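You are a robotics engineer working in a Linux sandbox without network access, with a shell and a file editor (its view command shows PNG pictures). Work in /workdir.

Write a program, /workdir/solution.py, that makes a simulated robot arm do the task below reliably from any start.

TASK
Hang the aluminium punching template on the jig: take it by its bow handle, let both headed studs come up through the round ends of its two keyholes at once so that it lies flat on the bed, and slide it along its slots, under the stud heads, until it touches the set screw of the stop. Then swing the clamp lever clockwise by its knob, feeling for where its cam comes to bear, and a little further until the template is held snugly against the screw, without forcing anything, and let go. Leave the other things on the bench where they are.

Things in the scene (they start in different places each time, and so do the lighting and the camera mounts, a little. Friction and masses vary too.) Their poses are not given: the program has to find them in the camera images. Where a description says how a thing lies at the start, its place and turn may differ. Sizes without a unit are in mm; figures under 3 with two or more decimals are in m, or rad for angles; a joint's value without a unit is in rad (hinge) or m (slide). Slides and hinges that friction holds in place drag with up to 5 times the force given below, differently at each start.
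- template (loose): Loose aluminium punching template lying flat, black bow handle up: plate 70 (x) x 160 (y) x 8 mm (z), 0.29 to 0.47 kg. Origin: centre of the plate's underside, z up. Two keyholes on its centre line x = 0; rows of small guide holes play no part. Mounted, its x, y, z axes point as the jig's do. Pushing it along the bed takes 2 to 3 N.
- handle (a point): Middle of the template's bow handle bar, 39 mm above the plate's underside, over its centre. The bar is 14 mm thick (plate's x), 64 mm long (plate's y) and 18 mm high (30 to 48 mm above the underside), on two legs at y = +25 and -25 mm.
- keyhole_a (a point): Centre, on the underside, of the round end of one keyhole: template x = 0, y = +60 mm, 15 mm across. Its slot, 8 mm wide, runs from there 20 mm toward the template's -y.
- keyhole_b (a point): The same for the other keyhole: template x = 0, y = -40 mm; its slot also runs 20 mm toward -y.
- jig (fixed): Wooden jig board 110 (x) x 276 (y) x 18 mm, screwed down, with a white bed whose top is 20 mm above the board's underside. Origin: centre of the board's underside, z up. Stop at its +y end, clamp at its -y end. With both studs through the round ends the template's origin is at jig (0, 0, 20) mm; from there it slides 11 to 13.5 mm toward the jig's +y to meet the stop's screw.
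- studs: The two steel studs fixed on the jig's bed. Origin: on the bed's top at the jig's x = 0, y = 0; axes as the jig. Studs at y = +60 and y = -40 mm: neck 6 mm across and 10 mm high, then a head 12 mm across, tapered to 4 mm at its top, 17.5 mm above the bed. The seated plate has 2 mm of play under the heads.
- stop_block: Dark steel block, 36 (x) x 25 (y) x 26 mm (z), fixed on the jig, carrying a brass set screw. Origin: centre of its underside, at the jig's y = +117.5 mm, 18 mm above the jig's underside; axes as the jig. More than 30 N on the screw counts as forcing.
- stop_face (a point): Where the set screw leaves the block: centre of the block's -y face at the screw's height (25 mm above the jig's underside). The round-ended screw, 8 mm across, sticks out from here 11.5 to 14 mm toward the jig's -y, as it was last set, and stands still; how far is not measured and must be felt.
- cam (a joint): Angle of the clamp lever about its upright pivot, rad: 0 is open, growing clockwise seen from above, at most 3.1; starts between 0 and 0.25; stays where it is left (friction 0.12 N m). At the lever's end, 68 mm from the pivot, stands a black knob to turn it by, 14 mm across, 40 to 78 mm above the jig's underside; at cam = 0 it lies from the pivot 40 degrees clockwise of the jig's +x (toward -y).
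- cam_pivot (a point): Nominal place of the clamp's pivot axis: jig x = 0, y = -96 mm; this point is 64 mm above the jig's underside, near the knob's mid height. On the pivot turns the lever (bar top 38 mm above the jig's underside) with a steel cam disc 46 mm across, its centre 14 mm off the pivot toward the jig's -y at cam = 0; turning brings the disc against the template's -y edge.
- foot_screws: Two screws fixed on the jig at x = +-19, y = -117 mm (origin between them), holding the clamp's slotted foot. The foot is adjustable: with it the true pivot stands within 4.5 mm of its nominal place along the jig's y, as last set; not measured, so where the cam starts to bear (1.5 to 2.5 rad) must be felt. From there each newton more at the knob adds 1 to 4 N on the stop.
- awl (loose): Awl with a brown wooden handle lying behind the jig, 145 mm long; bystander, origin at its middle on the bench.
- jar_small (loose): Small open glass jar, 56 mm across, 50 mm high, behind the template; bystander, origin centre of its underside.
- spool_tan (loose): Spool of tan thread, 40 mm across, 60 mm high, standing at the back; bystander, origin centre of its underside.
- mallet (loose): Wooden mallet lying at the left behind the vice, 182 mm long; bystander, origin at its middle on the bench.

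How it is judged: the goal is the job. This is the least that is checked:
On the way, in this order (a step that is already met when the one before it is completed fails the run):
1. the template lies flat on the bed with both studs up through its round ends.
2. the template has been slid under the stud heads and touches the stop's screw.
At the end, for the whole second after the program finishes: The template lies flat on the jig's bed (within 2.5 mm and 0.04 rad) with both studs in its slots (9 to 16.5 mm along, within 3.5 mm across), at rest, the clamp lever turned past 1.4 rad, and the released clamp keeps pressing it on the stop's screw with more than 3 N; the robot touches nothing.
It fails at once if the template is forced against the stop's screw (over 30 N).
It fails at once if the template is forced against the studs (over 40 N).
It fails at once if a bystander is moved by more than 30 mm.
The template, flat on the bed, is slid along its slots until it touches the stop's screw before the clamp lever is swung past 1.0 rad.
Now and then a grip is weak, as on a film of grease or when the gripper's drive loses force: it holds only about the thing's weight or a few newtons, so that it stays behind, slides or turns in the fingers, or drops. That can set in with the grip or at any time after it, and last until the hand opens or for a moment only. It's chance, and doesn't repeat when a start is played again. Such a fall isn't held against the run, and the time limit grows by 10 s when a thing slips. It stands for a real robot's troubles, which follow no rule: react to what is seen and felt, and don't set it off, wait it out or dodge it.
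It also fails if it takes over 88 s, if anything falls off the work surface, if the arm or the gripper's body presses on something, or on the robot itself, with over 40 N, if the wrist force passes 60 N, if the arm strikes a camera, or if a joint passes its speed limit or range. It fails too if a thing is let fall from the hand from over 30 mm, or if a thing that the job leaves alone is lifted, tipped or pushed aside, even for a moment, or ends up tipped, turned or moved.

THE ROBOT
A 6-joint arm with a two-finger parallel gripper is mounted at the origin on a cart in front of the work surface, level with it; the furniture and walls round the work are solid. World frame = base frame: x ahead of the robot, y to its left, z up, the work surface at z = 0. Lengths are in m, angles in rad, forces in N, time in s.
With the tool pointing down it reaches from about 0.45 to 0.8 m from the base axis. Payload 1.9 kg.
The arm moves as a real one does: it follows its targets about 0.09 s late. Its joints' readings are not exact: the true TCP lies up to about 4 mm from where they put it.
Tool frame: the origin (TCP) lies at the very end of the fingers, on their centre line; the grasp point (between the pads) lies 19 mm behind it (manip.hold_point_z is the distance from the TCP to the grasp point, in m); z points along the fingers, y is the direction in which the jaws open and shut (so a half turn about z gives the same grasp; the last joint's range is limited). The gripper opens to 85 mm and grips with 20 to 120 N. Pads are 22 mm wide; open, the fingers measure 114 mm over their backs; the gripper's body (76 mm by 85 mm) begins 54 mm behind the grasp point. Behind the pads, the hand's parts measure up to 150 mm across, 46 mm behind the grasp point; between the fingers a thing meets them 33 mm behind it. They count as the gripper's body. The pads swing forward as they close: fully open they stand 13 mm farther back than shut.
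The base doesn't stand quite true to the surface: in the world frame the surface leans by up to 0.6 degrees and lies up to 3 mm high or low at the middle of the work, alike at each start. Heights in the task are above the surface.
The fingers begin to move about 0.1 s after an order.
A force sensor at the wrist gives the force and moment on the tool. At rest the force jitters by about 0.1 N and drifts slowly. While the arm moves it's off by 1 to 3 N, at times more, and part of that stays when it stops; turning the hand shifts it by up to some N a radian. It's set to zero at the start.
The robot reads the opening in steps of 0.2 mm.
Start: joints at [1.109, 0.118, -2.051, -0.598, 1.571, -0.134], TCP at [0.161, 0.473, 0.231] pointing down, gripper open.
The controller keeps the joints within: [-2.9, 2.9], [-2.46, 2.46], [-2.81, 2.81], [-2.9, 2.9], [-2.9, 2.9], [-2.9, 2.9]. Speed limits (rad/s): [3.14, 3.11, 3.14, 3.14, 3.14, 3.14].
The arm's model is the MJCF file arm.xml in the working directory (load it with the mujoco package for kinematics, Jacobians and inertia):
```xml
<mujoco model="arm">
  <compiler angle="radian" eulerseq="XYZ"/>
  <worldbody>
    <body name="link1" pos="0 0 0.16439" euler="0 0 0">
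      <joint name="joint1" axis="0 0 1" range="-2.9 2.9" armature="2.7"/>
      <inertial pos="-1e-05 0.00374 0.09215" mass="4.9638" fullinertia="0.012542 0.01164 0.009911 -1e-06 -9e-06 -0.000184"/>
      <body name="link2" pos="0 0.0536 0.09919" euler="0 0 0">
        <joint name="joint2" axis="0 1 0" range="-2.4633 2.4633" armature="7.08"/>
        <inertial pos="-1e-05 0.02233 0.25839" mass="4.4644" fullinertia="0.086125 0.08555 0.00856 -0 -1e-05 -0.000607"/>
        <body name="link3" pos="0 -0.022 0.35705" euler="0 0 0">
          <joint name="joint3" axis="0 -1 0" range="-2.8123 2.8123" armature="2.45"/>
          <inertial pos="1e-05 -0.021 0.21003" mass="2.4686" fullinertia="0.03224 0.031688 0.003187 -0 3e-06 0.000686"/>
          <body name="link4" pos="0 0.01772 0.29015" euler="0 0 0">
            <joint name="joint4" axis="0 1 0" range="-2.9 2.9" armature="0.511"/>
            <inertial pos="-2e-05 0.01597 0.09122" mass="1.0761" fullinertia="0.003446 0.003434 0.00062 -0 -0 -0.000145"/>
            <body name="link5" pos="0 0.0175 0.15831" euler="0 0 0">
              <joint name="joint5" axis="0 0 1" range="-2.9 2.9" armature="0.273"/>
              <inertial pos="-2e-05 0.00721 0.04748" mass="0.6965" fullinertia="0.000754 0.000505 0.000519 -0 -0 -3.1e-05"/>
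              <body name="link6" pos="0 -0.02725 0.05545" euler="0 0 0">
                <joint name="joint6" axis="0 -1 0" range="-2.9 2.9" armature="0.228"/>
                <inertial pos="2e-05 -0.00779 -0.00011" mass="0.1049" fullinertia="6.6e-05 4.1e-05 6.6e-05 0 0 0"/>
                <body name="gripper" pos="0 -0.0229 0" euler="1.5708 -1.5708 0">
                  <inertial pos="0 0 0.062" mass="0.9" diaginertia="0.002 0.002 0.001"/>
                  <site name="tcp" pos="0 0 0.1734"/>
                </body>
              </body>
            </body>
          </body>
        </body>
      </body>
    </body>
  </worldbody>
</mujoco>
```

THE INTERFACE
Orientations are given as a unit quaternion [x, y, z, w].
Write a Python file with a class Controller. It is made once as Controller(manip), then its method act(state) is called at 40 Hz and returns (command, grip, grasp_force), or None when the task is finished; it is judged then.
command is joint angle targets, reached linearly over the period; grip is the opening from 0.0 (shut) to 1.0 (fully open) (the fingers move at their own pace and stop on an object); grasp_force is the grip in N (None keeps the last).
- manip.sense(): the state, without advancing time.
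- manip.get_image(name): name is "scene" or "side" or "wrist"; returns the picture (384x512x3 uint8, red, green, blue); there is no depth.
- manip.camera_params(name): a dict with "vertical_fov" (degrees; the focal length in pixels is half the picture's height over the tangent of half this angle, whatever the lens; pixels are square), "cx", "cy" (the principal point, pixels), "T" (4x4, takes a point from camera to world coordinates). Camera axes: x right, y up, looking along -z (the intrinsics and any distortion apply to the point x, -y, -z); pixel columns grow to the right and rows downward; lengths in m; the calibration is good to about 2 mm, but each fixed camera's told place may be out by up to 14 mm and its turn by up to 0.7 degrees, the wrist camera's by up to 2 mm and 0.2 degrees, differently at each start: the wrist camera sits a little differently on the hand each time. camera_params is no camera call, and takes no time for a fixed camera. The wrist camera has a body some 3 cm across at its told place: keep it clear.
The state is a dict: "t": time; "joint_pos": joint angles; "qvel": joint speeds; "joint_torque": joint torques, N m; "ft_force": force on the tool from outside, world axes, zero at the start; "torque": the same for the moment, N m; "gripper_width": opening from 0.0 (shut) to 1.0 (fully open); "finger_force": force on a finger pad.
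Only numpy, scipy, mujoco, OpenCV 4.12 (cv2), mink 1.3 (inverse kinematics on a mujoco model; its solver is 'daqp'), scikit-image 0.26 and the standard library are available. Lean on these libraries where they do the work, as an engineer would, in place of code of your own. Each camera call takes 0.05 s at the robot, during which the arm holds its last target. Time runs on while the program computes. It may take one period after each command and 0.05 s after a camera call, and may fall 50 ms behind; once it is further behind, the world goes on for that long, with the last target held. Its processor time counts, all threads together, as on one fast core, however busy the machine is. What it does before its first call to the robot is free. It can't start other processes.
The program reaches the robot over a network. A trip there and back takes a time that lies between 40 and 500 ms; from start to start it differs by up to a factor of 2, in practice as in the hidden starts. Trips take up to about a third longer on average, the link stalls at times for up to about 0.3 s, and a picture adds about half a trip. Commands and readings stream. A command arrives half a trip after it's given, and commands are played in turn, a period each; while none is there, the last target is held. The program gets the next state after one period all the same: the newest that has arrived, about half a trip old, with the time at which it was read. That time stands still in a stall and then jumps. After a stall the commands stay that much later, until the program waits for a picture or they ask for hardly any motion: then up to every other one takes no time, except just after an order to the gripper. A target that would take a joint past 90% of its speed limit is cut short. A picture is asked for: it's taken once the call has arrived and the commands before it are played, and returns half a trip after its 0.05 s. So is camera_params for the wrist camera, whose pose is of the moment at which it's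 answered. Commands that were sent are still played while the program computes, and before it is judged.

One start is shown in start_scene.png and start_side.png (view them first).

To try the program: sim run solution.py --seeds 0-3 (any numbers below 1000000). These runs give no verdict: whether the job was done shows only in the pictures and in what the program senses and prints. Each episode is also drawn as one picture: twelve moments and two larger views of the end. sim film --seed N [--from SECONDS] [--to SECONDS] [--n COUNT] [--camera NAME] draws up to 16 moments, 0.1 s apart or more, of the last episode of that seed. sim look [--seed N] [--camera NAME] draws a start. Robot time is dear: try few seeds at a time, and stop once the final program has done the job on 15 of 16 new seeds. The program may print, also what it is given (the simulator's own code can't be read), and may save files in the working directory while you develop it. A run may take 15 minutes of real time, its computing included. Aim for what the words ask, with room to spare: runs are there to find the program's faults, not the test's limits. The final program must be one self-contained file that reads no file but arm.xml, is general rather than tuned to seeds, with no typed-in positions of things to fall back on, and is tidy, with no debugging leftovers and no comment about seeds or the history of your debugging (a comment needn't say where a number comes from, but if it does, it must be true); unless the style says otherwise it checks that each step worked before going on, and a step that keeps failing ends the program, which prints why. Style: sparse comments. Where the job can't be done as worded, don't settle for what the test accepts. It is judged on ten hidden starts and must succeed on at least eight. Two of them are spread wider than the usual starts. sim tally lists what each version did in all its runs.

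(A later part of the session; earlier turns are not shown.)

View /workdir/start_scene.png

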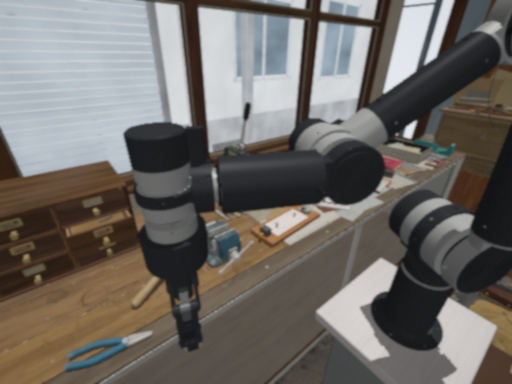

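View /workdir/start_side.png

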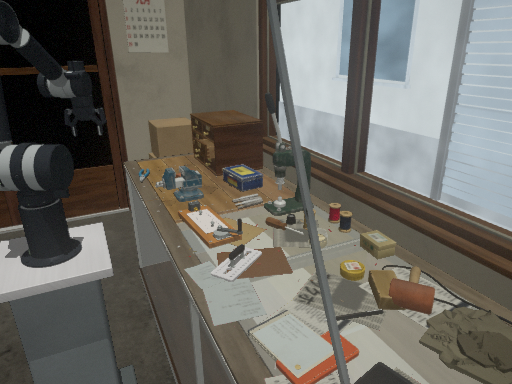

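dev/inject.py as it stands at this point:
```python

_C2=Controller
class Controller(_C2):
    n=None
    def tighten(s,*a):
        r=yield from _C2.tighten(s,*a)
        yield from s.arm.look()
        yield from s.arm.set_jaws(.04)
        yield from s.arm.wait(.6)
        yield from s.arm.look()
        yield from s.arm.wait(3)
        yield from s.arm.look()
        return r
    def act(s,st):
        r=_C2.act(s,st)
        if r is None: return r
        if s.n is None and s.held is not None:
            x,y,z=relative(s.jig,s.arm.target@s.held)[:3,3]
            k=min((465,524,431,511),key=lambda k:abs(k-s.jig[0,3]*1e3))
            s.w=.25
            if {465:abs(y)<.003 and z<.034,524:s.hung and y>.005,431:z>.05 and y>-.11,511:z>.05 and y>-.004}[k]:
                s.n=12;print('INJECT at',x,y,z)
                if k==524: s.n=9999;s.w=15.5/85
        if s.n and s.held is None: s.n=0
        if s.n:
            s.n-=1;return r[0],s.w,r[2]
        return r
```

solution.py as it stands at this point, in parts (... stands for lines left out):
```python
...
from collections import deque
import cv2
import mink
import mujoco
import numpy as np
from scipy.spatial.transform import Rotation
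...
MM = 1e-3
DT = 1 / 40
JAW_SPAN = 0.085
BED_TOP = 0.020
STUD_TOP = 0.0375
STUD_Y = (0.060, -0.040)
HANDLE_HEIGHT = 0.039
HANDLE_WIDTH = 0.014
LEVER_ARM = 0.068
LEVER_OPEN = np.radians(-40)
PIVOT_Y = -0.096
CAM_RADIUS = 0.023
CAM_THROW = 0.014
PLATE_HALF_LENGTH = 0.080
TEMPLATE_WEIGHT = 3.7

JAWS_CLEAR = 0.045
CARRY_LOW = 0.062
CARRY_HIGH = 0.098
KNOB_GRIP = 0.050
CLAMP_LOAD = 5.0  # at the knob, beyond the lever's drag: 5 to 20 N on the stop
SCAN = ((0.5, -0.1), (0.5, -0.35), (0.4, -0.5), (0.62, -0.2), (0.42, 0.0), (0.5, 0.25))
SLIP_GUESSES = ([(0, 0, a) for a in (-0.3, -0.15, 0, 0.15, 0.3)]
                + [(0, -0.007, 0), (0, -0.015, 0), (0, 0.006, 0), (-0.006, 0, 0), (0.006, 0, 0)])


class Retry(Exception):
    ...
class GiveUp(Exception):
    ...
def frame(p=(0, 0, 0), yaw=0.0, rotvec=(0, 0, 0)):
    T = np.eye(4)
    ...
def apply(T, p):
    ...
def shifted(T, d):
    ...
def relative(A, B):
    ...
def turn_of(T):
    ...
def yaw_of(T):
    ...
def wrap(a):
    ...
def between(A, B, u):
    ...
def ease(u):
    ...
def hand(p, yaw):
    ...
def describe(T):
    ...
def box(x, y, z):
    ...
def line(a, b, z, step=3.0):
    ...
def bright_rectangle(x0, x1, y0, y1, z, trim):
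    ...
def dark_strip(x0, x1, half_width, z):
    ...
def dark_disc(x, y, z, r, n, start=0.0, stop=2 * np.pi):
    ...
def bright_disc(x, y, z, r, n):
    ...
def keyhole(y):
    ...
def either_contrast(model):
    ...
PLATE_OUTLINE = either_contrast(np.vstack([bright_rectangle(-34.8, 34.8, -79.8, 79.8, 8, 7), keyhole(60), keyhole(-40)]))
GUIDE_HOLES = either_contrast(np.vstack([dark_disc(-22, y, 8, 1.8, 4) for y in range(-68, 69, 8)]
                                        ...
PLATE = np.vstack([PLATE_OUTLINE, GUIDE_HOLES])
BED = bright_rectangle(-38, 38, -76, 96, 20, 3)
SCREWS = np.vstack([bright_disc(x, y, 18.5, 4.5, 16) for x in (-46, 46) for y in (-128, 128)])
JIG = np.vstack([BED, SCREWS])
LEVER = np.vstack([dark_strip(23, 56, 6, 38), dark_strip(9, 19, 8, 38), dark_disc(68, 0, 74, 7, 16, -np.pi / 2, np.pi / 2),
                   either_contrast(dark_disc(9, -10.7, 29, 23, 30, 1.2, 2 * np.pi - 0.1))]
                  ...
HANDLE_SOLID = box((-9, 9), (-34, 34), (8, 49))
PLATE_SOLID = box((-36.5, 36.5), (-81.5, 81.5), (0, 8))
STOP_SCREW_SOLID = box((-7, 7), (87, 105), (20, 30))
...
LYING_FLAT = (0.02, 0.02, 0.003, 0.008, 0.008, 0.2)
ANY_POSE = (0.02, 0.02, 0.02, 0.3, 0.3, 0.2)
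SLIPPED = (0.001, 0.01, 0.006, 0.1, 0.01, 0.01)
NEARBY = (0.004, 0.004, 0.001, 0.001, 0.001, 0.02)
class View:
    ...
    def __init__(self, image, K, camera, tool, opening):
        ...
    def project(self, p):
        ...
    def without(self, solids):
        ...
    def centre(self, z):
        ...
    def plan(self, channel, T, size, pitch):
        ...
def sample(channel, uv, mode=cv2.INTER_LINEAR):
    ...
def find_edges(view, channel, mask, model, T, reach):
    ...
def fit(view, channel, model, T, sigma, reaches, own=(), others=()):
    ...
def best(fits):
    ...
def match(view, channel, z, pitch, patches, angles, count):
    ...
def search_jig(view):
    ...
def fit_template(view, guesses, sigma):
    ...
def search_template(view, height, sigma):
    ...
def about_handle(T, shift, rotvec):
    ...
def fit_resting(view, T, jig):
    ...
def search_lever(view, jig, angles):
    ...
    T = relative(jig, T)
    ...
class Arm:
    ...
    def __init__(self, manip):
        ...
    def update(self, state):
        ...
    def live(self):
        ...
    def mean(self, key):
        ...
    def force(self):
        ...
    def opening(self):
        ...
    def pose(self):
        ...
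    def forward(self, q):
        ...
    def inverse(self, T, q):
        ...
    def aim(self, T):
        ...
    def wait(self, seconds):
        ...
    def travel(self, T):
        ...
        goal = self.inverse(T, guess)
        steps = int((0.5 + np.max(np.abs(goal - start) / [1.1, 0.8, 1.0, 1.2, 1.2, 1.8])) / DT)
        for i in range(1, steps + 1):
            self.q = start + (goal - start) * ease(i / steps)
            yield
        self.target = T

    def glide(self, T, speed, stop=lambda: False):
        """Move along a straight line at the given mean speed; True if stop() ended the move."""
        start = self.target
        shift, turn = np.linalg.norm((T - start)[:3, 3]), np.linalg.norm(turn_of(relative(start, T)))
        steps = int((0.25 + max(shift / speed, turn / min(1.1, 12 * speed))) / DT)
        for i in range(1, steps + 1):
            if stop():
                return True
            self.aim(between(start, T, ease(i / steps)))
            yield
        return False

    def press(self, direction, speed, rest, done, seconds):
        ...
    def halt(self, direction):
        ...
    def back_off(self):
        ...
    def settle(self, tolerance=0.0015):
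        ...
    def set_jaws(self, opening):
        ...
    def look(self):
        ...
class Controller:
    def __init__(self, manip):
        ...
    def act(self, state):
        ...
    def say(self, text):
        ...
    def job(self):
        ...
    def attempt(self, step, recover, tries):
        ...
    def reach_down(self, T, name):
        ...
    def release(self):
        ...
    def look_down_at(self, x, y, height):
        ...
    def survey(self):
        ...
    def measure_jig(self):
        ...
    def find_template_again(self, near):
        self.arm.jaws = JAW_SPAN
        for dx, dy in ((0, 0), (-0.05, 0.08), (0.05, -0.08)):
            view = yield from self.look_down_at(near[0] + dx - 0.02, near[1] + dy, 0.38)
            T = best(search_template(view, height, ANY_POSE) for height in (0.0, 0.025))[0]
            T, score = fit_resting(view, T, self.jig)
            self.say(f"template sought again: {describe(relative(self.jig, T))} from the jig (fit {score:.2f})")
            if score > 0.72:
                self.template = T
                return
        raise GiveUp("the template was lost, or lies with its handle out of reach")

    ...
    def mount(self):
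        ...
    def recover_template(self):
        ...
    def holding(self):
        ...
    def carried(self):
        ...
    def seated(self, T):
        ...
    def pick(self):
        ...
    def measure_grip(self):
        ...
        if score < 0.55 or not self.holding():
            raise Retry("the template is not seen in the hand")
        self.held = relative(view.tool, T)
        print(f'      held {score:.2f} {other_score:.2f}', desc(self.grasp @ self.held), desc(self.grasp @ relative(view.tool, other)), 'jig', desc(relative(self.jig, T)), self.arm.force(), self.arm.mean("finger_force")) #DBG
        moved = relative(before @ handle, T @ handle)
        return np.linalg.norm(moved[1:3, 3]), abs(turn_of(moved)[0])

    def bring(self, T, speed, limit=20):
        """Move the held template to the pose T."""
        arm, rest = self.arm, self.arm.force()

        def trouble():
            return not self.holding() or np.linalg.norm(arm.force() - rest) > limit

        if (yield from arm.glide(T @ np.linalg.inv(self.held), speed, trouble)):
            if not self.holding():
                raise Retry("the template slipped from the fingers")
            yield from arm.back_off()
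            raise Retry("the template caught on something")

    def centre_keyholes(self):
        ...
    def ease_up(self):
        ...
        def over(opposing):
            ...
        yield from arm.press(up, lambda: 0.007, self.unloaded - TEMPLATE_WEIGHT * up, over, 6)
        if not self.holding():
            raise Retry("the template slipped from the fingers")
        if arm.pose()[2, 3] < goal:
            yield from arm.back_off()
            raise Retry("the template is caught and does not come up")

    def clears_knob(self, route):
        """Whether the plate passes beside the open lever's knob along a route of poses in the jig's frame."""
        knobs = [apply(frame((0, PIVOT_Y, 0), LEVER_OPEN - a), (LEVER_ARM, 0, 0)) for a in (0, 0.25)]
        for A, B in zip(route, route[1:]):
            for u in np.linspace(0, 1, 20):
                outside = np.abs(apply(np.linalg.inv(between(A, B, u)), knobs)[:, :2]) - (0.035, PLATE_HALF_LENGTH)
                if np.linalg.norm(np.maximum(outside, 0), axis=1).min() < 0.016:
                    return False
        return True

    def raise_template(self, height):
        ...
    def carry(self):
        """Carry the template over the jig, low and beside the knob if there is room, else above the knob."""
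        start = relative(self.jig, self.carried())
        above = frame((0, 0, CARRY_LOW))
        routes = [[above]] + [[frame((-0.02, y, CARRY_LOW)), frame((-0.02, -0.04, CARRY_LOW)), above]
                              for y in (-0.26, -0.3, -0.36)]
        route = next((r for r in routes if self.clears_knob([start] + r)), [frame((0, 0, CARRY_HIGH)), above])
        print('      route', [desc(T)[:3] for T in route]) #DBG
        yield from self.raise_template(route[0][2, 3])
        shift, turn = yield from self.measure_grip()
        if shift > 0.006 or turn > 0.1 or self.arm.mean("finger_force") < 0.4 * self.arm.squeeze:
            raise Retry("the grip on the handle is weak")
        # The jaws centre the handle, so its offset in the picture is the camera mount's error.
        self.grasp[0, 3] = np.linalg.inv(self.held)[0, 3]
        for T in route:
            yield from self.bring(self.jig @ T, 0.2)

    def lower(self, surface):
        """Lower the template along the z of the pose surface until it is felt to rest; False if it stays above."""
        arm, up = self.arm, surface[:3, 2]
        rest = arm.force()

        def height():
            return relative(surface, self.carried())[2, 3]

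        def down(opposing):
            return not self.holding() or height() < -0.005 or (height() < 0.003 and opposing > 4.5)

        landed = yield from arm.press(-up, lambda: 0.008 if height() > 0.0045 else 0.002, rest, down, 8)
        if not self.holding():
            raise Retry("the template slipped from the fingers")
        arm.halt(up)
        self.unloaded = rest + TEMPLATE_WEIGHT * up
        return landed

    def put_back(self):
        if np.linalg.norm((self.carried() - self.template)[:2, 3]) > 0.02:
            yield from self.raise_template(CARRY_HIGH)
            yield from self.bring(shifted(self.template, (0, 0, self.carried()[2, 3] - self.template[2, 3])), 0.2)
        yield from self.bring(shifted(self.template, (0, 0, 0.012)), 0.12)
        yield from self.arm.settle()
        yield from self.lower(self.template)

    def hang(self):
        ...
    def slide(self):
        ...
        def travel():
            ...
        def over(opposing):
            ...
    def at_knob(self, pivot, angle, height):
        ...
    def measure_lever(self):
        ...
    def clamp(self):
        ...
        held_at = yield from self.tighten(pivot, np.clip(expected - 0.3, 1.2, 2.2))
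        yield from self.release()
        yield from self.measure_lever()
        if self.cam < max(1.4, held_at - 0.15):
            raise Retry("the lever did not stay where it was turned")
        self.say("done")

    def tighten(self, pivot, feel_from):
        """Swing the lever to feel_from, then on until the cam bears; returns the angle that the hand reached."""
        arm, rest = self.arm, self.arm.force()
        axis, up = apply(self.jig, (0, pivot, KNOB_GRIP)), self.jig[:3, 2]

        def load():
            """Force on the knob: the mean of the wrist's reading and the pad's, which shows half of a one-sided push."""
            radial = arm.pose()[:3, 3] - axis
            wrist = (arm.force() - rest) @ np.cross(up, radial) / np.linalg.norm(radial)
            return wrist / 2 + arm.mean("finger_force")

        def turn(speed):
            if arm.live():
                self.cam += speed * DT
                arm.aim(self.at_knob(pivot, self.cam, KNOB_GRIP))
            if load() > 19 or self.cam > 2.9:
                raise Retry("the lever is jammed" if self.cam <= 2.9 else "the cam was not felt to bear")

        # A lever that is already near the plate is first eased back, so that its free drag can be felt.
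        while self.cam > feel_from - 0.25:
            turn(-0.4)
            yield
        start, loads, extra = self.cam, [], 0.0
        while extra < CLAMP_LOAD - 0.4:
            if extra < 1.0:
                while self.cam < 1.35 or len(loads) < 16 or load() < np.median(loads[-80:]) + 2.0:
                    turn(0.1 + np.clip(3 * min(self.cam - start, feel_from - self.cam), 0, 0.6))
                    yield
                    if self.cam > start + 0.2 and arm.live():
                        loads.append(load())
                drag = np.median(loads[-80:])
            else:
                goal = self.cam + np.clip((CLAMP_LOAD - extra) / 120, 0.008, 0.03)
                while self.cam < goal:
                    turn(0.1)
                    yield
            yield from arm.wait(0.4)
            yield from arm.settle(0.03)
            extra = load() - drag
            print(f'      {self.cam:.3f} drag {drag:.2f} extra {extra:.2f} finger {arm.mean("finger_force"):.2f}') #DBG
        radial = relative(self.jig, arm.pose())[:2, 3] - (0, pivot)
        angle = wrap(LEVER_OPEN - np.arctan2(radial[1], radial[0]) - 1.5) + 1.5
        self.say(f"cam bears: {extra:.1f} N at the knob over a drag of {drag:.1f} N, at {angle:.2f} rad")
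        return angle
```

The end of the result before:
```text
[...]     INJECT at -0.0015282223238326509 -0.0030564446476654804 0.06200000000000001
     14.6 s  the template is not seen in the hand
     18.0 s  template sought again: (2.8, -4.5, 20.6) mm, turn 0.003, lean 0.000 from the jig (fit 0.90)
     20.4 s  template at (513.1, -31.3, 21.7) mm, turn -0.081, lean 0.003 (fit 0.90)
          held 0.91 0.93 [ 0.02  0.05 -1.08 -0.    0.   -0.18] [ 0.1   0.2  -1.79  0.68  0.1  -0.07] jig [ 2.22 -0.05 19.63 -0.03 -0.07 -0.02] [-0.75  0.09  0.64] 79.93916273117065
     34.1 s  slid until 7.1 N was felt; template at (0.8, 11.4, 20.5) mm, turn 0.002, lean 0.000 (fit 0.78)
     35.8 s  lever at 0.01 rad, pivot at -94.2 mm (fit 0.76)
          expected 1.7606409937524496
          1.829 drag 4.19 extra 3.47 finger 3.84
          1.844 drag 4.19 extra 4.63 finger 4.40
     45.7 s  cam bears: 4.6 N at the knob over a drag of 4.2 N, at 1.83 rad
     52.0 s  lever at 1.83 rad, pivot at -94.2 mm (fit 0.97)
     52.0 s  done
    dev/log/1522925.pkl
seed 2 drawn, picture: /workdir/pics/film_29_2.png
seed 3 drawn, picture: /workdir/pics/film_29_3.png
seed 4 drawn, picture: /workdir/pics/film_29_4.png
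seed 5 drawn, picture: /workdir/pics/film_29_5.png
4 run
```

```bash
cd /workdir; dev/py "
for n in (1522370,1523662,1522925):
    D=load(n);J,pv,_=D['dbg']
    for a in D['views'][-4:]:
        v=View(*a);Jv,s=fit(v,v.blue,JIG,J,(0.005, 0.005, 0.001, 1e-3, 1e-3, 0.005), (10, 6, 3, 2), (), [apply(J@frame((0,.012,.02)), PLATE_SOLID)])
        print(n,round(s,2),np.round(np.array(search_lever(v,Jv,np.arange(1.7,2.4,.1)))*[1e3,1,1],4).tolist())
sheet(load(1522370),[len(load(1522370)['views'])-k for k in (4,3,2)])
trace(load(1522925),23,32.5,12)
"
```

View /workdir/pics/film_29_4.png

```text
1522370 0.77 [-95.5208, 1.9425, 0.8478]
1522370 0.76 [-95.4706, 1.945, 0.8113]
1522370 0.78 [-95.5096, 1.9452, 0.8435]
1522370 0.83 [-95.2899, 1.9482, 0.8804]
1523662 0.38 [-96.7095, 2.1845, 0.8359]
1523662 0.38 [-96.7954, 2.1901, 0.8504]
1523662 0.38 [-96.817, 2.1916, 0.8467]
1523662 0.79 [-96.7047, 2.1932, 0.8922]
1522925 0.43 [-94.3914, 1.8217, 0.8782]
1522925 0.48 [-94.4373, 1.8241, 0.8348]
1522925 0.48 [-94.346, 1.8248, 0.8574]
1522925 0.54 [-94.3312, 1.8273, 0.9596]
23.04 [ 3.12  0.85 40.99] [ 3.17  0.8  41.09] F [ 0.27  0.01 -0.12] M [ 0.   -0.01  0.01] w 15.1 0
23.62 [ 2.77  0.85 41.05] [ 3.39  0.77 41.32] F [-0.56  0.04  0.41] M [0.02 0.04 0.  ] w 12.5 80
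23.92 [ 1.44  0.82 41.28] [ 2.96  0.83 41.29] F [ 2.59 -0.5   7.98] M [-0.07 -0.51  0.02] w 12.5 81
24.22 [ 1.18  0.82 41.32] [ 1.86  0.92 41.03] F [ 2.55 -0.85  8.92] M [-0.08 -0.57  0.02] w 12.5 82
24.52 [ 1.18  0.82 41.32] [ 1.84  0.94 41.03] F [ 2.68 -1.02  8.65] M [-0.1  -0.58  0.03] w 12.5 82
24.82 [ 1.2   1.17 41.38] [ 1.84  0.93 41.03] F [ 2.8  -0.93  8.69] M [-0.1  -0.57  0.02] w 12.5 82
25.12 [ 1.24  2.54 41.62] [ 1.79  1.05 41.  ] F [ 0.58 -2.96  8.6 ] M [-0.46 -0.18  0.05] w 12.5 82
25.42 [ 1.24  3.69 41.85] [ 1.78  2.12 41.01] F [-0.07 -3.07  8.82] M [-0.49 -0.13  0.02] w 12.5 82
25.72 [ 1.24  4.86 42.09] [ 1.74  3.26 41.  ] F [ 0.35 -2.93  9.12] M [-0.49 -0.13  0.01] w 12.5 82
26.02 [ 1.24  6.04 42.31] [ 1.7   4.48 41.  ] F [ 0.28 -2.83  8.12] M [-0.47 -0.16  0.01] w 12.5 82
26.32 [ 1.24  7.29 42.43] [ 1.43  5.88 41.02] F [ 0.85 -1.59  3.1 ] M [-0.25 -0.28  0.01] w 12.5 81
26.62 [ 1.24  8.69 42.38] [ 0.41  7.96 41.26] F [ 0.22 -0.17 -3.02] M [-0.03 -0.02  0.  ] w 12.5 80
26.92 [ 1.23  9.88 42.22] [ 0.53  9.42 41.73] F [ 0.04  0.24 -3.1 ] M [0.02 0.01 0.  ] w 12.5 80
27.22 [ 1.23 10.77 42.06] [ 0.5  10.33 41.74] F [ 0.24 -0.12 -3.21] M [-0.   -0.02  0.01] w 12.5 80
27.52 [ 1.23 11.65 41.89] [ 0.43 11.22 41.7 ] F [ 0.13 -0.32 -3.14] M [-0.01 -0.01  0.01] w 12.5 80
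27.82 [ 1.23 12.53 41.72] [ 0.4  12.11 41.71] F [ 0.04 -0.41 -3.47] M [-0.01 -0.02  0.01] w 12.5 80
28.12 [ 1.23 13.35 41.56] [ 1.49 12.68 42.54] F [-0.14 -1.98 -2.94] M [-0.36  0.01  0.03] w 12.5 80
28.42 [ 1.23 14.04 41.44] [ 1.56 13.06 41.97] F [-0.31 -4.8  -0.64] M [-0.79  0.02  0.03] w 12.5 79
28.72 [ 1.23 14.59 41.41] [ 1.51 13.55 41.76] F [-0.65 -6.01  0.07] M [-1.02  0.04  0.04] w 12.5 79
29.02 [ 1.23 15.08 41.41] [ 1.55 13.91 41.8 ] F [-1.16 -6.61  0.51] M [-1.12  0.13  0.06] w 12.5 79
29.32 [ 1.23 15.55 41.41] [ 1.57 14.35 41.82] F [-1.18 -6.65  1.02] M [-1.13  0.14  0.06] w 12.5 79
29.62 [ 1.23 16.02 41.41] [ 1.59 14.84 41.85] F [-1.67 -6.8   1.37] M [-1.15  0.19  0.09] w 12.5 79
29.92 [ 1.2  16.47 41.41] [ 1.6  15.29 41.88] F [-1.88 -6.98  1.69] M [-1.17  0.22  0.09] w 12.5 79
30.22 [ 1.19 16.92 41.41] [ 1.62 15.74 41.9 ] F [-1.52 -6.99  1.72] M [-1.15  0.19  0.09] w 12.5 79
30.52 [ 1.18 17.39 41.41] [ 1.59 16.2  41.89] F [-1.31 -6.68  1.78] M [-1.17  0.18  0.1 ] w 12.5 79
30.82 [ 1.18 17.87 41.41] [ 1.61 16.67 41.93] F [-1.45 -6.46  1.72] M [-1.13  0.19  0.1 ] w 12.5 79
31.12 [ 1.18 18.34 41.41] [ 1.61 17.14 41.94] F [-1.57 -6.55  1.52] M [-1.15  0.21  0.1 ] w 12.5 79
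31.42 [ 1.17 18.81 41.41] [ 1.6  17.63 41.94] F [-1.59 -6.6   1.47] M [-1.14  0.22  0.1 ] w 12.5 79
31.72 [ 1.15 19.27 41.41] [ 1.6  18.1  41.96] F [-1.66 -6.6   1.54] M [-1.13  0.24  0.11] w 12.5 79
32.02 [ 1.14 19.73 41.41] [ 1.61 18.56 41.98] F [-1.63 -6.58  1.67] M [-1.13  0.22  0.11] w 12.5 79
32.32 [ 1.13 20.03 41.41] [ 1.62 19.02 42.01] F [-1.53 -6.72  1.56] M [-1.14  0.22  0.11] w 12.5 79
```

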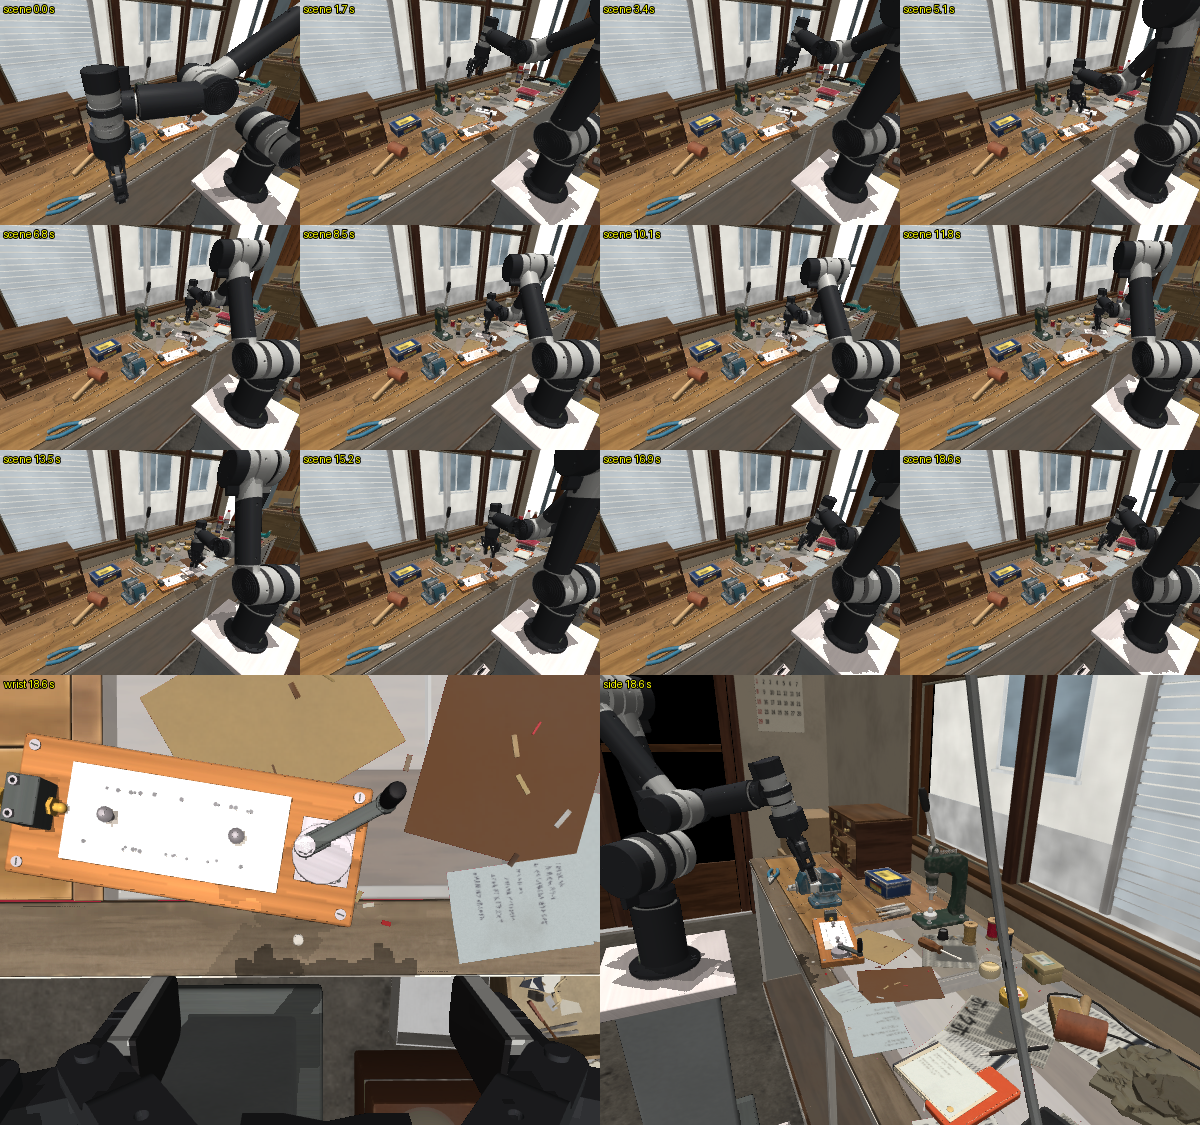

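```bash
cd /workdir; python - <<'E'
s=open('solution.py').read()
s=s.replace("frame((-0.02, y, CARRY_LOW)), frame((-0.02, -0.04, CARRY_LOW))","frame((-0.01, y, CARRY_LOW)), frame((-0.01, -0.04, CARRY_LOW))").replace(".min() < 0.016:",".min() < 0.014:")
s=s.replace("self.look_down_at(near[0] + dx - 0.02, near[1] + dy, 0.38)","self.look_down_at(max(near[0] + dx - 0.02, 0.38), near[1] + dy, 0.4)")
s=s.replace("((0, 0), (-0.05, 0.08), (0.05, -0.08))","((0, 0), (-0.06, 0.08), (0.06, -0.08))")
open('solution.py','w').write(s)
s=open('dev/inject.py').read()
a=s.index("    def tighten");b=s.index("    def act")
s=s[:a]+s[b:]
s=s.replace("465:abs(y)<.003 and z<.034,524:s.hung and y>.005","465:z>.05 and y>-.07,524:z>.05 and y>-.17").replace("if k==524: s.n=9999;s.w=15.5/85","pass")
open('dev/inject.py','w').write(s)
E
cat solution.py dev/suffix.py dev/inject.py > dev/run_drop.py; sim run dev/run_drop.py --seeds 2-4 | grep -v "drag.*extra"
```

```text
seed 2: ran (20.09 s, 1.38 s of it while the program computed)
  peaks (forces smoothed over 0.04 s; joint_speed as a share of its limit): {'wrist_N': 4.35, 'joint_speed': 0.66}
  printed:
      4.5 s  jig at (465.1, -18.3, 1.2) mm, turn -0.161, lean 0.002 (fit 0.99)
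      6.4 s  template at (467.9, -362.8, 0.1) mm, turn -1.254, lean 0.006 (fit 0.96)
          route [array([ -10., -260.,   62.]), array([-10., -40.,  62.]), array([ 0.,  0., 62.])]
          held 0.99 0.99 [ 1.01  0.89 -0.43 -0.   -0.   -0.  ] [ 0.98  0.86 -0.3  -0.26 -0.08 -0.05] jig [  59.11 -340.23   61.73    0.21    0.02  -62.68] [-0.01 -0.37 -3.46] 78.87185990810394
    INJECT at -0.009999999999999953 -0.06968932581415445 0.06199999999999997
     12.8 s  the template slipped from the fingers
     15.9 s  template sought again: (-127.0, -48.5, -1.1) mm, turn 0.109, lean 0.001 from the jig (fit 0.99)
     18.3 s  template at (334.5, -44.5, -0.5) mm, turn -0.048, lean 0.004 (fit 0.99)
     18.7 s  giving up: the place [ 0.33 -0.04  0.09] is out of reach
    dev/log/1530815.pkl
seed 3: ran (67.35 s, 2.9 s of it while the program computed)
  peaks (forces smoothed over 0.04 s; joint_speed as a share of its limit): {'wrist_N': 14.53, 'joint_speed': 0.72}
  printed:
      7.0 s  jig at (524.4, -182.1, 3.1) mm, turn 0.037, lean 0.004 (fit 1.00)
      8.9 s  template at (507.3, -437.9, 1.6) mm, turn -1.680, lean 0.006 (fit 0.89)
          route [array([ -10., -260.,   62.]), array([-10., -40.,  62.]), array([ 0.,  0., 62.])]
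          held 0.93 0.93 [ 0.87  0.51 -0.32 -0.    0.    0.01] [ 0.85  0.35  0.2  -1.03  0.03 -0.02] jig [ -25.77 -255.98   62.11    0.14   -0.02  -98.35] [-0.1  -0.6  -4.42] 79.19165164232254
    INJECT at -0.01000000000000012 -0.16522198398107948 0.062
     15.8 s  the template slipped from the fingers
     19.0 s  template sought again: (-117.5, -143.9, -2.5) mm, turn 0.207, lean 0.003 from the jig (fit 0.91)
     21.7 s  template at (413.2, -328.1, 0.4) mm, turn 0.247, lean 0.004 (fit 0.87)
          route [array([ 0.,  0., 62.])]
     25.1 s  the template slipped from the fingers
     28.6 s  template sought again: (-117.4, -144.0, -1.1) mm, turn 0.212, lean 0.002 from the jig (fit 0.99)
     31.3 s  template at (413.6, -328.3, 0.8) mm, turn 0.251, lean 0.004 (fit 0.87)
          route [array([ 0.,  0., 62.])]
          held 0.84 0.85 [ 0.17 -0.13 -0.43 -0.    0.    0.1 ] [ 0.13 -0.23 -0.07 -0.63  0.09  0.04] jig [-115.66 -141.82   61.3     0.12   -0.07   12.37] [-0.29 -0.   -4.22] 79.46144878864288
          held 0.94 0.93 [-0.16  0.1  -0.37 -0.    0.   -0.01] [-0.15 -0.47  0.19 -1.52 -0.01  0.03] jig [-0.13  0.5  62.16  0.01 -0.01 -0.09] [-0.17 -0.25 -4.06] 79.45255190134048
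          held 0.89 0.90 [ 0.14  0.4   0.8   0.   -0.    0.12] [ 0.15  0.48  0.9   0.5  -0.23  0.1 ] jig [ 0.73  0.02 19.92 -0.05 -0.1   0.12] [-1.99  0.75  5.05] 80.78311622142792
     44.2 s  template on the studs at (0.7, 0.0, 19.9) mm, turn 0.002, lean 0.002
     50.8 s  slid until 9.1 N was felt; template at (-0.4, 13.7, 20.0) mm, turn -0.002, lean 0.000 (fit 0.81)
     52.2 s  lever at 0.19 rad, pivot at -96.2 mm (fit 0.79)
          expected 2.088347957264236
     63.7 s  cam bears: 5.8 N at the knob over a drag of 4.9 N, at 2.22 rad
     65.9 s  lever at 2.19 rad, pivot at -96.6 mm (fit 0.88)
     65.9 s  done
    dev/log/1535073.pkl
seed 4: ran (22.72 s, 2.33 s of it while the program computed)
  peaks (forces smoothed over 0.04 s; joint_speed as a share of its limit): {'wrist_N': 5.04, 'joint_speed': 0.62}
  printed:
      4.8 s  jig at (431.5, -44.7, -0.3) mm, turn -0.162, lean 0.003 (fit 1.00)
      6.8 s  template at (556.9, -285.8, 0.4) mm, turn -1.071, lean 0.004 (fit 1.00)
          route [array([ -10., -300.,   62.]), array([-10., -40.,  62.]), array([ 0.,  0., 62.])]
          held 0.99 0.99 [ 0.91  0.56 -0.92 -0.   -0.    0.13] [ 0.91  0.46 -0.65 -0.73 -0.07  0.12] jig [ 163.67 -218.21   61.07    0.06    0.    -51.97] [ 0.22  0.61 -3.75] 79.17920887470245
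    INJECT at -0.010000000000000009 -0.10983376628947188 0.061999999999999986
     13.5 s  the template slipped from the fingers
     16.7 s  template sought again: (-151.7, -228.2, 0.2) mm, turn -0.773, lean 0.000 from the jig (fit 0.40)
     18.4 s  template sought again: (-60.2, -191.8, -0.9) mm, turn -1.263, lean 0.001 from the jig (fit 0.37)
     20.8 s  template sought again: (-91.5, -288.6, 0.1) mm, turn 3.022, lean 0.000 from the jig (fit 0.47)
     20.8 s  giving up: the template was lost, or lies with its handle out of reach
    dev/log/1531111.pkl
seed 2 drawn, picture: /workdir/pics/film_32_2.png
seed 3 drawn, picture: /workdir/pics/film_32_3.png
seed 4 drawn, picture: /workdir/pics/film_32_4.png
3 run
```

```bash
cd /workdir; sim film --seed 2 --from 12.5 --to 13.6 --n 12 --camera wrist;  sim film --seed 3 --from 15.5 --to 16.6 --n 12 --camera wrist
```

```text
picture: /workdir/pics/part_2_2.png
picture: /workdir/pics/part_3_3.png
```

View /workdir/pics/part_2_2.png

View /workdir/pics/part_3_3.png

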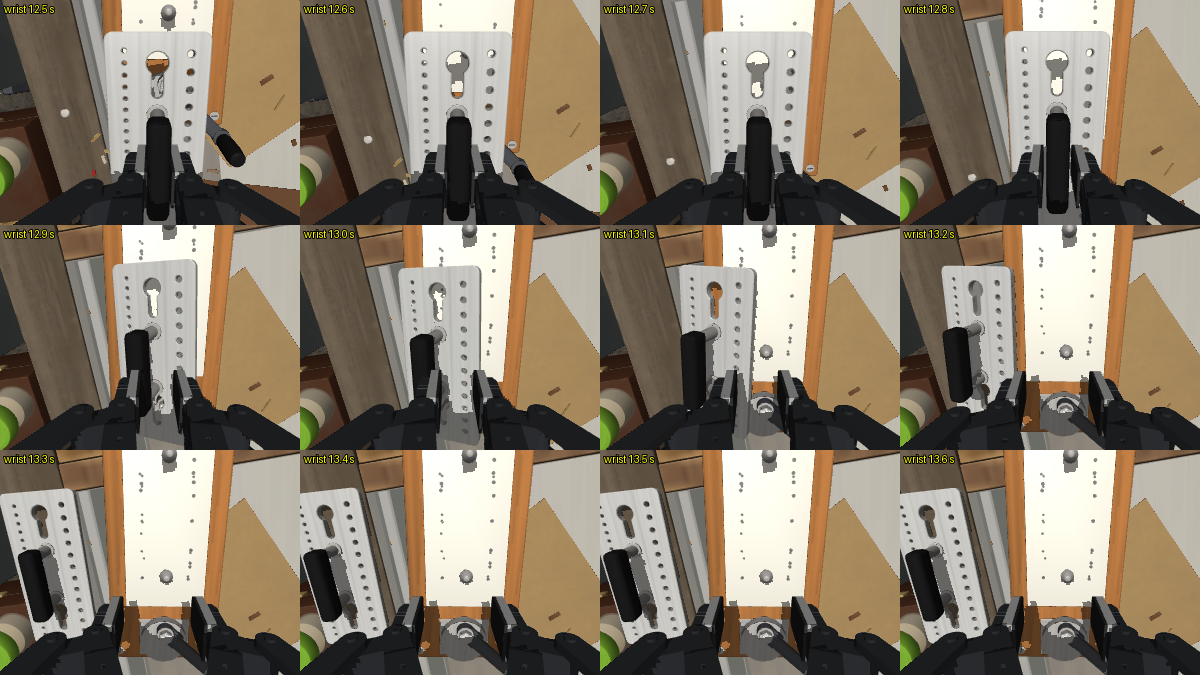

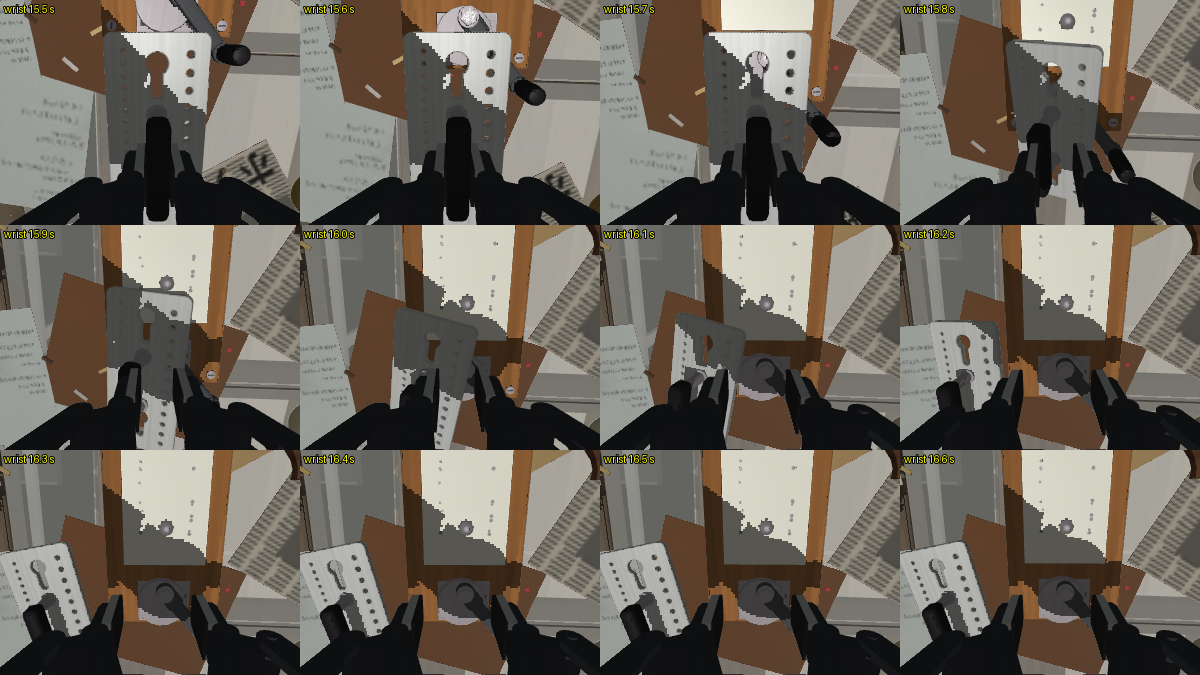

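```bash
cd /workdir; python - <<'E'
s=open('solution.py').read()
a=s.index("    def clears_knob");b=s.index("    def lower(self")
s=s[:a]+'''    def raise_template(self):
        T = self.arm.target @ self.held
        lowest = apply(relative(self.jig, T), PLATE_SOLID)[:, 2].min()
        yield from self.bring(shifted(T, (0, 0, max(CARRY_HEIGHT - lowest, 0))), 0.13)

    def carry(self):
        yield from self.raise_template()
        shift, turn = yield from self.measure_grip()
        if shift > 0.006 or turn > 0.1 or self.arm.mean("finger_force") < 0.4 * self.arm.squeeze:
            raise Retry("the grip on the handle is weak")
        # The jaws centre the handle, so its offset in the picture is the camera mount's error.
        self.grasp[0, 3] = np.linalg.inv(self.held)[0, 3]
        # A plate dropped on the clamp skates off the side it overhangs: bow the path away from the bench's edge.
        x, y, _ = relative(self.jig, self.carried())[:3, 3]
        bow = max(0.05 - x / 2, 0) * self.jig[:3, 0] * (y < -0.15)
        yield from self.bring(self.jig @ frame((0, 0, CARRY_HEIGHT)), 0.25, bow=bow)
        yield from self.bring(self.jig @ frame((0, 0, STUD_TOP + 0.018)), 0.1)

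'''+s[b:]
s=s.replace("CARRY_LOW = 0.062\nCARRY_HIGH = 0.098\n","CARRY_HEIGHT = 0.098\n").replace("self.raise_template(CARRY_HIGH)","self.raise_template()")
s=s.replace("def bring(self, T, speed, limit=20):","def bring(self, T, speed, limit=20, bow=(0, 0, 0)):").replace("speed, trouble)):","speed, trouble, bow)):")
s=s.replace('''stop=lambda: False):
        """Move along a straight line at the given mean speed; True if stop() ended the move."""''','''stop=lambda: False, bow=(0, 0, 0)):
        """Move at the given mean speed along a line, offset by bow at its middle; True if stop() ended the move."""''')
s=s.replace('''            self.aim(between(start, T, ease(i / steps)))
''','''            u = ease(i / steps)
            self.aim(shifted(between(start, T, u), np.multiply(bow, 4 * u * (1 - u))))
''')
open('solution.py','w').write(s)
s=open('dev/inject.py').read()
s=s.replace("511:z>.05 and y>-.004","511:z>.05 and y>-.04")
open('dev/inject.py','w').write(s)
E
cat solution.py dev/suffix.py dev/inject.py > dev/run_drop.py; sim run dev/run_drop.py --seeds 2-5 | grep -v "drag.*extra"
```

```text
seed 2: ran (55.28 s, 1.98 s of it while the program computed)
  peaks (forces smoothed over 0.04 s; joint_speed as a share of its limit): {'wrist_N': 11.06, 'joint_speed': 0.61}
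  printed:
      4.5 s  jig at (465.1, -18.3, 1.3) mm, turn -0.161, lean 0.002 (fit 0.99)
      6.4 s  template at (467.9, -362.8, 0.1) mm, turn -1.254, lean 0.006 (fit 0.96)
          held 0.98 0.98 [ 1.    0.92 -0.47 -0.   -0.   -0.01] [ 0.98  0.89 -0.38 -0.26 -0.09 -0.04] jig [  58.99 -340.12   97.32    0.19    0.05  -62.7 ] [-0.13 -0.56 -3.34] 78.83148282766342
    INJECT at 0.02455561951402141 -0.06624788013339153 0.0979651667002188
     11.9 s  the template slipped from the fingers
     14.9 s  template sought again: (14.3, -27.7, 32.3) mm, turn -0.025, lean 0.178 from the jig (fit 0.94)
     17.2 s  template at (476.9, -46.3, 35.4) mm, turn -0.181, lean 0.166 (fit 0.95)
          held 0.97 0.97 [-0.14  0.26 -1.13 -0.    0.   -0.05] [-0.13  0.16 -0.95 -0.65  0.15 -0.05] jig [ 16.26 -25.75  33.09  -8.95   3.1   -1.2 ] [0.33 0.5  1.77] 79.91511046886444
          held 0.98 0.98 [-0.02  0.3  -1.57 -0.01  0.   -0.1 ] [-0.02  0.18 -1.12 -0.82 -0.01 -0.1 ] jig [ 16.5  -25.97 112.59  -8.96   3.09  -1.27] [ 0.06 -0.68 -3.04] 79.16850328445435
          held 0.98 0.98 [ 0.06  0.22 -1.68 -0.01  0.   -0.05] [ 0.06  0.16 -1.25 -0.65 -0.01 -0.05] jig [-0.08 -0.02 55.05  0.01  0.04  0.05] [-0.36 -0.73 -3.26] 79.17805910110474
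          held 0.97 0.99 [ 0.32  0.52 -0.6  -0.01 -0.    0.01] [ 0.33  0.63 -0.73  0.57 -0.23 -0.02] jig [ 0.41  0.29 19.27  0.01 -0.05  0.04] [-1.03  0.78  4.86] 80.3681230545044
     33.7 s  template on the studs at (0.4, 0.3, 19.3) mm, turn 0.001, lean 0.001
     40.0 s  slid until 8.9 N was felt; template at (-0.3, 12.1, 19.8) mm, turn 0.001, lean 0.000 (fit 0.94)
     41.6 s  lever at 0.06 rad, pivot at -95.4 mm (fit 0.82)
          expected 1.8963216741897613
     51.9 s  cam bears: 5.0 N at the knob over a drag of 4.6 N, at 2.00 rad
     53.9 s  lever at 1.95 rad, pivot at -95.4 mm (fit 0.90)
     53.9 s  done
    dev/log/1546240.pkl
seed 3: ran (59.98 s, 2.43 s of it while the program computed)
  peaks (forces smoothed over 0.04 s; joint_speed as a share of its limit): {'wrist_N': 13.68, 'joint_speed': 0.63}
  printed:
      6.9 s  jig at (524.4, -182.2, 3.1) mm, turn 0.037, lean 0.004 (fit 1.00)
      8.9 s  template at (507.3, -437.9, 1.6) mm, turn -1.680, lean 0.006 (fit 0.89)
          held 0.92 0.92 [ 0.89  0.62 -0.41 -0.    0.    0.08] [ 0.84  0.53 -0.15 -0.62  0.07  0.02] jig [ -25.96 -255.97   97.46    0.11    0.03  -98.31] [ 0.17 -0.28 -4.52] 79.27919268608093
    INJECT at 0.04058967501396238 -0.16744932648032304 0.09786366661845963
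     14.3 s  the template slipped from the fingers
     17.2 s  template sought again: (122.6, -47.2, 6.8) mm, turn -0.671, lean 0.112 from the jig (fit 0.98)
     19.6 s  template at (649.3, -224.0, 11.5) mm, turn -0.635, lean 0.128 (fit 0.88)
          held 0.84 0.84 [-0.05  0.25  0.1   0.   -0.   -0.06] [-0.03  0.26  0.11  0.03 -0.01 -0.04] jig [123.63 -46.39   8.33  -4.97   5.55 -38.57] [-0.38  0.33  1.86] 80.1644879579544
          held 0.89 0.89 [ 0.13  0.27  0.28  0.   -0.    0.08] [ 0.13  0.33  0.04  0.4  -0.21  0.05] jig [124.03 -46.7  109.72  -4.95   5.54 -38.41] [ 0.21 -0.13 -4.46] 79.12912666797638
          held 0.96 0.96 [-0.03  0.65  0.88  0.   -0.    0.05] [-0.04  0.65  1.09 -0.11  0.07  0.05] jig [ 0.18  0.51 56.    0.01 -0.   -0.02] [-0.08  0.04 -3.91] 79.16820913553238
          held 0.89 0.88 [ 0.34  0.47  2.09  0.   -0.    0.11] [ 0.34  0.47  2.51  0.28 -0.24  0.11] jig [ 0.49 -0.48 20.24 -0.03 -0.04  0.04] [0.1  0.96 2.55] 80.09183585643768
     35.8 s  template on the studs at (0.5, -0.5, 20.2) mm, turn 0.001, lean 0.001
     42.6 s  slid until 9.2 N was felt; template at (-0.1, 12.9, 19.3) mm, turn -0.006, lean 0.000 (fit 0.83)
     44.2 s  lever at 0.19 rad, pivot at -96.1 mm (fit 0.78)
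          expected 2.0183912353268867
     56.3 s  cam bears: 5.5 N at the knob over a drag of 5.0 N, at 2.23 rad
     58.5 s  lever at 2.20 rad, pivot at -96.8 mm (fit 0.90)
     58.5 s  done
    dev/log/1546563.pkl
seed 4: ran (56.13 s, 1.92 s of it while the program computed)
  peaks (forces smoothed over 0.04 s; joint_speed as a share of its limit): {'wrist_N': 12.38, 'joint_speed': 0.62}
  printed:
      4.8 s  jig at (431.5, -44.7, -0.3) mm, turn -0.162, lean 0.003 (fit 1.00)
      6.8 s  template at (556.9, -285.9, 0.4) mm, turn -1.071, lean 0.004 (fit 1.00)
          held 0.99 0.99 [ 0.92  0.55 -0.88 -0.   -0.    0.13] [ 0.89  0.49 -0.9  -0.34 -0.08  0.08] jig [ 163.57 -218.2    96.76    0.05    0.04  -51.98] [ 0.17  0.65 -3.56] 79.17359679937363
    INJECT at 0.07914588885898793 -0.10531386257868358 0.09762525702087994
     12.2 s  the template slipped from the fingers
     15.4 s  template sought again: (83.3, -34.3, 9.8) mm, turn -0.001, lean 0.267 from the jig (fit 1.00)
     17.9 s  template at (508.2, -89.4, 9.0) mm, turn -0.160, lean 0.273 (fit 0.99)
          held 0.99 0.99 [-0.23  0.28 -0.72  0.   -0.    0.09] [-0.23  0.46 -1.69  1.29 -0.01  0.09] jig [ 82.82 -31.43   8.65   0.13  15.5    0.22] [0.55 0.04 2.46] 79.40027475357056
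          held 0.91 0.91 [-0.15  0.3  -1.04  0.    0.   -0.07] [-0.08  0.41 -1.8   0.97  0.01  0.03] jig [ 82.98 -31.66 108.55   0.09  15.47   0.06] [ 0.2  -0.19 -3.68] 78.41794341802597
          held 0.92 0.92 [ 0.16  0.34 -0.34  0.   -0.    0.11] [ 0.15  0.38 -0.46  0.33 -0.13  0.09] jig [ 0.17 -0.01 55.99 -0.01  0.03  0.19] [ 0.5   0.28 -3.22] 78.3623868227005
          held 0.87 0.84 [ 0.33  0.45 -0.32  0.   -0.    0.02] [ 0.27 -0.38  1.36 -4.35 -0.13 -0.03] jig [ 0.62  0.21 18.51 -0.01 -0.11 -0.07] [-1.88  0.46  6.32] 79.86721068620682
     34.5 s  template on the studs at (0.6, 0.2, 18.5) mm, turn -0.001, lean 0.002
     40.8 s  slid until 9.9 N was felt; template at (-0.1, 12.3, 19.3) mm, turn -0.003, lean 0.000 (fit 0.70)
     42.6 s  lever at 0.22 rad, pivot at -91.9 mm (fit 0.91)
          expected 1.6540112801956521
     52.6 s  cam bears: 4.8 N at the knob over a drag of 4.2 N, at 1.77 rad
     54.7 s  lever at 1.73 rad, pivot at -92.0 mm (fit 0.92)
     54.7 s  done
    dev/log/1546375.pkl
seed 5: ran (21.22 s, 2.41 s of it while the program computed)
  peaks (forces smoothed over 0.04 s; joint_speed as a share of its limit): {'wrist_N': 4.43, 'joint_speed': 0.65}
  printed:
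      4.6 s  jig at (511.3, -31.2, 1.3) mm, turn -0.083, lean 0.003 (fit 1.00)
      6.4 s  template at (456.4, -350.9, -0.5) mm, turn -1.672, lean 0.007 (fit 0.99)
          held 1.00 1.00 [ 1.34  0.83 -0.49 -0.   -0.   -0.03] [ 1.32  0.84 -0.65  0.1  -0.03 -0.07] jig [ -27.36 -324.5    97.33    0.23    0.05  -91.05] [ 0.82 -0.48 -3.33] 60.87958753108978
    INJECT at 0.021715613414518664 -0.03488928852297901 0.09798874831388843
     12.0 s  the template slipped from the fingers
     15.1 s  template sought again: (-50.4, 23.0, 21.3) mm, turn -0.125, lean 0.609 from the jig (fit 0.39)
     17.1 s  template sought again: (-42.1, 262.3, 16.4) mm, turn -1.690, lean 0.420 from the jig (fit 0.43)
     19.3 s  template sought again: (144.8, -98.5, -3.1) mm, turn 0.014, lean 0.562 from the jig (fit 0.44)
     19.3 s  giving up: the template was lost, or lies with its handle out of reach
    dev/log/1543461.pkl
seed 2 drawn, picture: /workdir/pics/film_36_2.png
seed 3 drawn, picture: /workdir/pics/film_36_3.png
seed 4 drawn, picture: /workdir/pics/film_36_4.png
seed 5 drawn, picture: /workdir/pics/film_36_5.png
4 run
```

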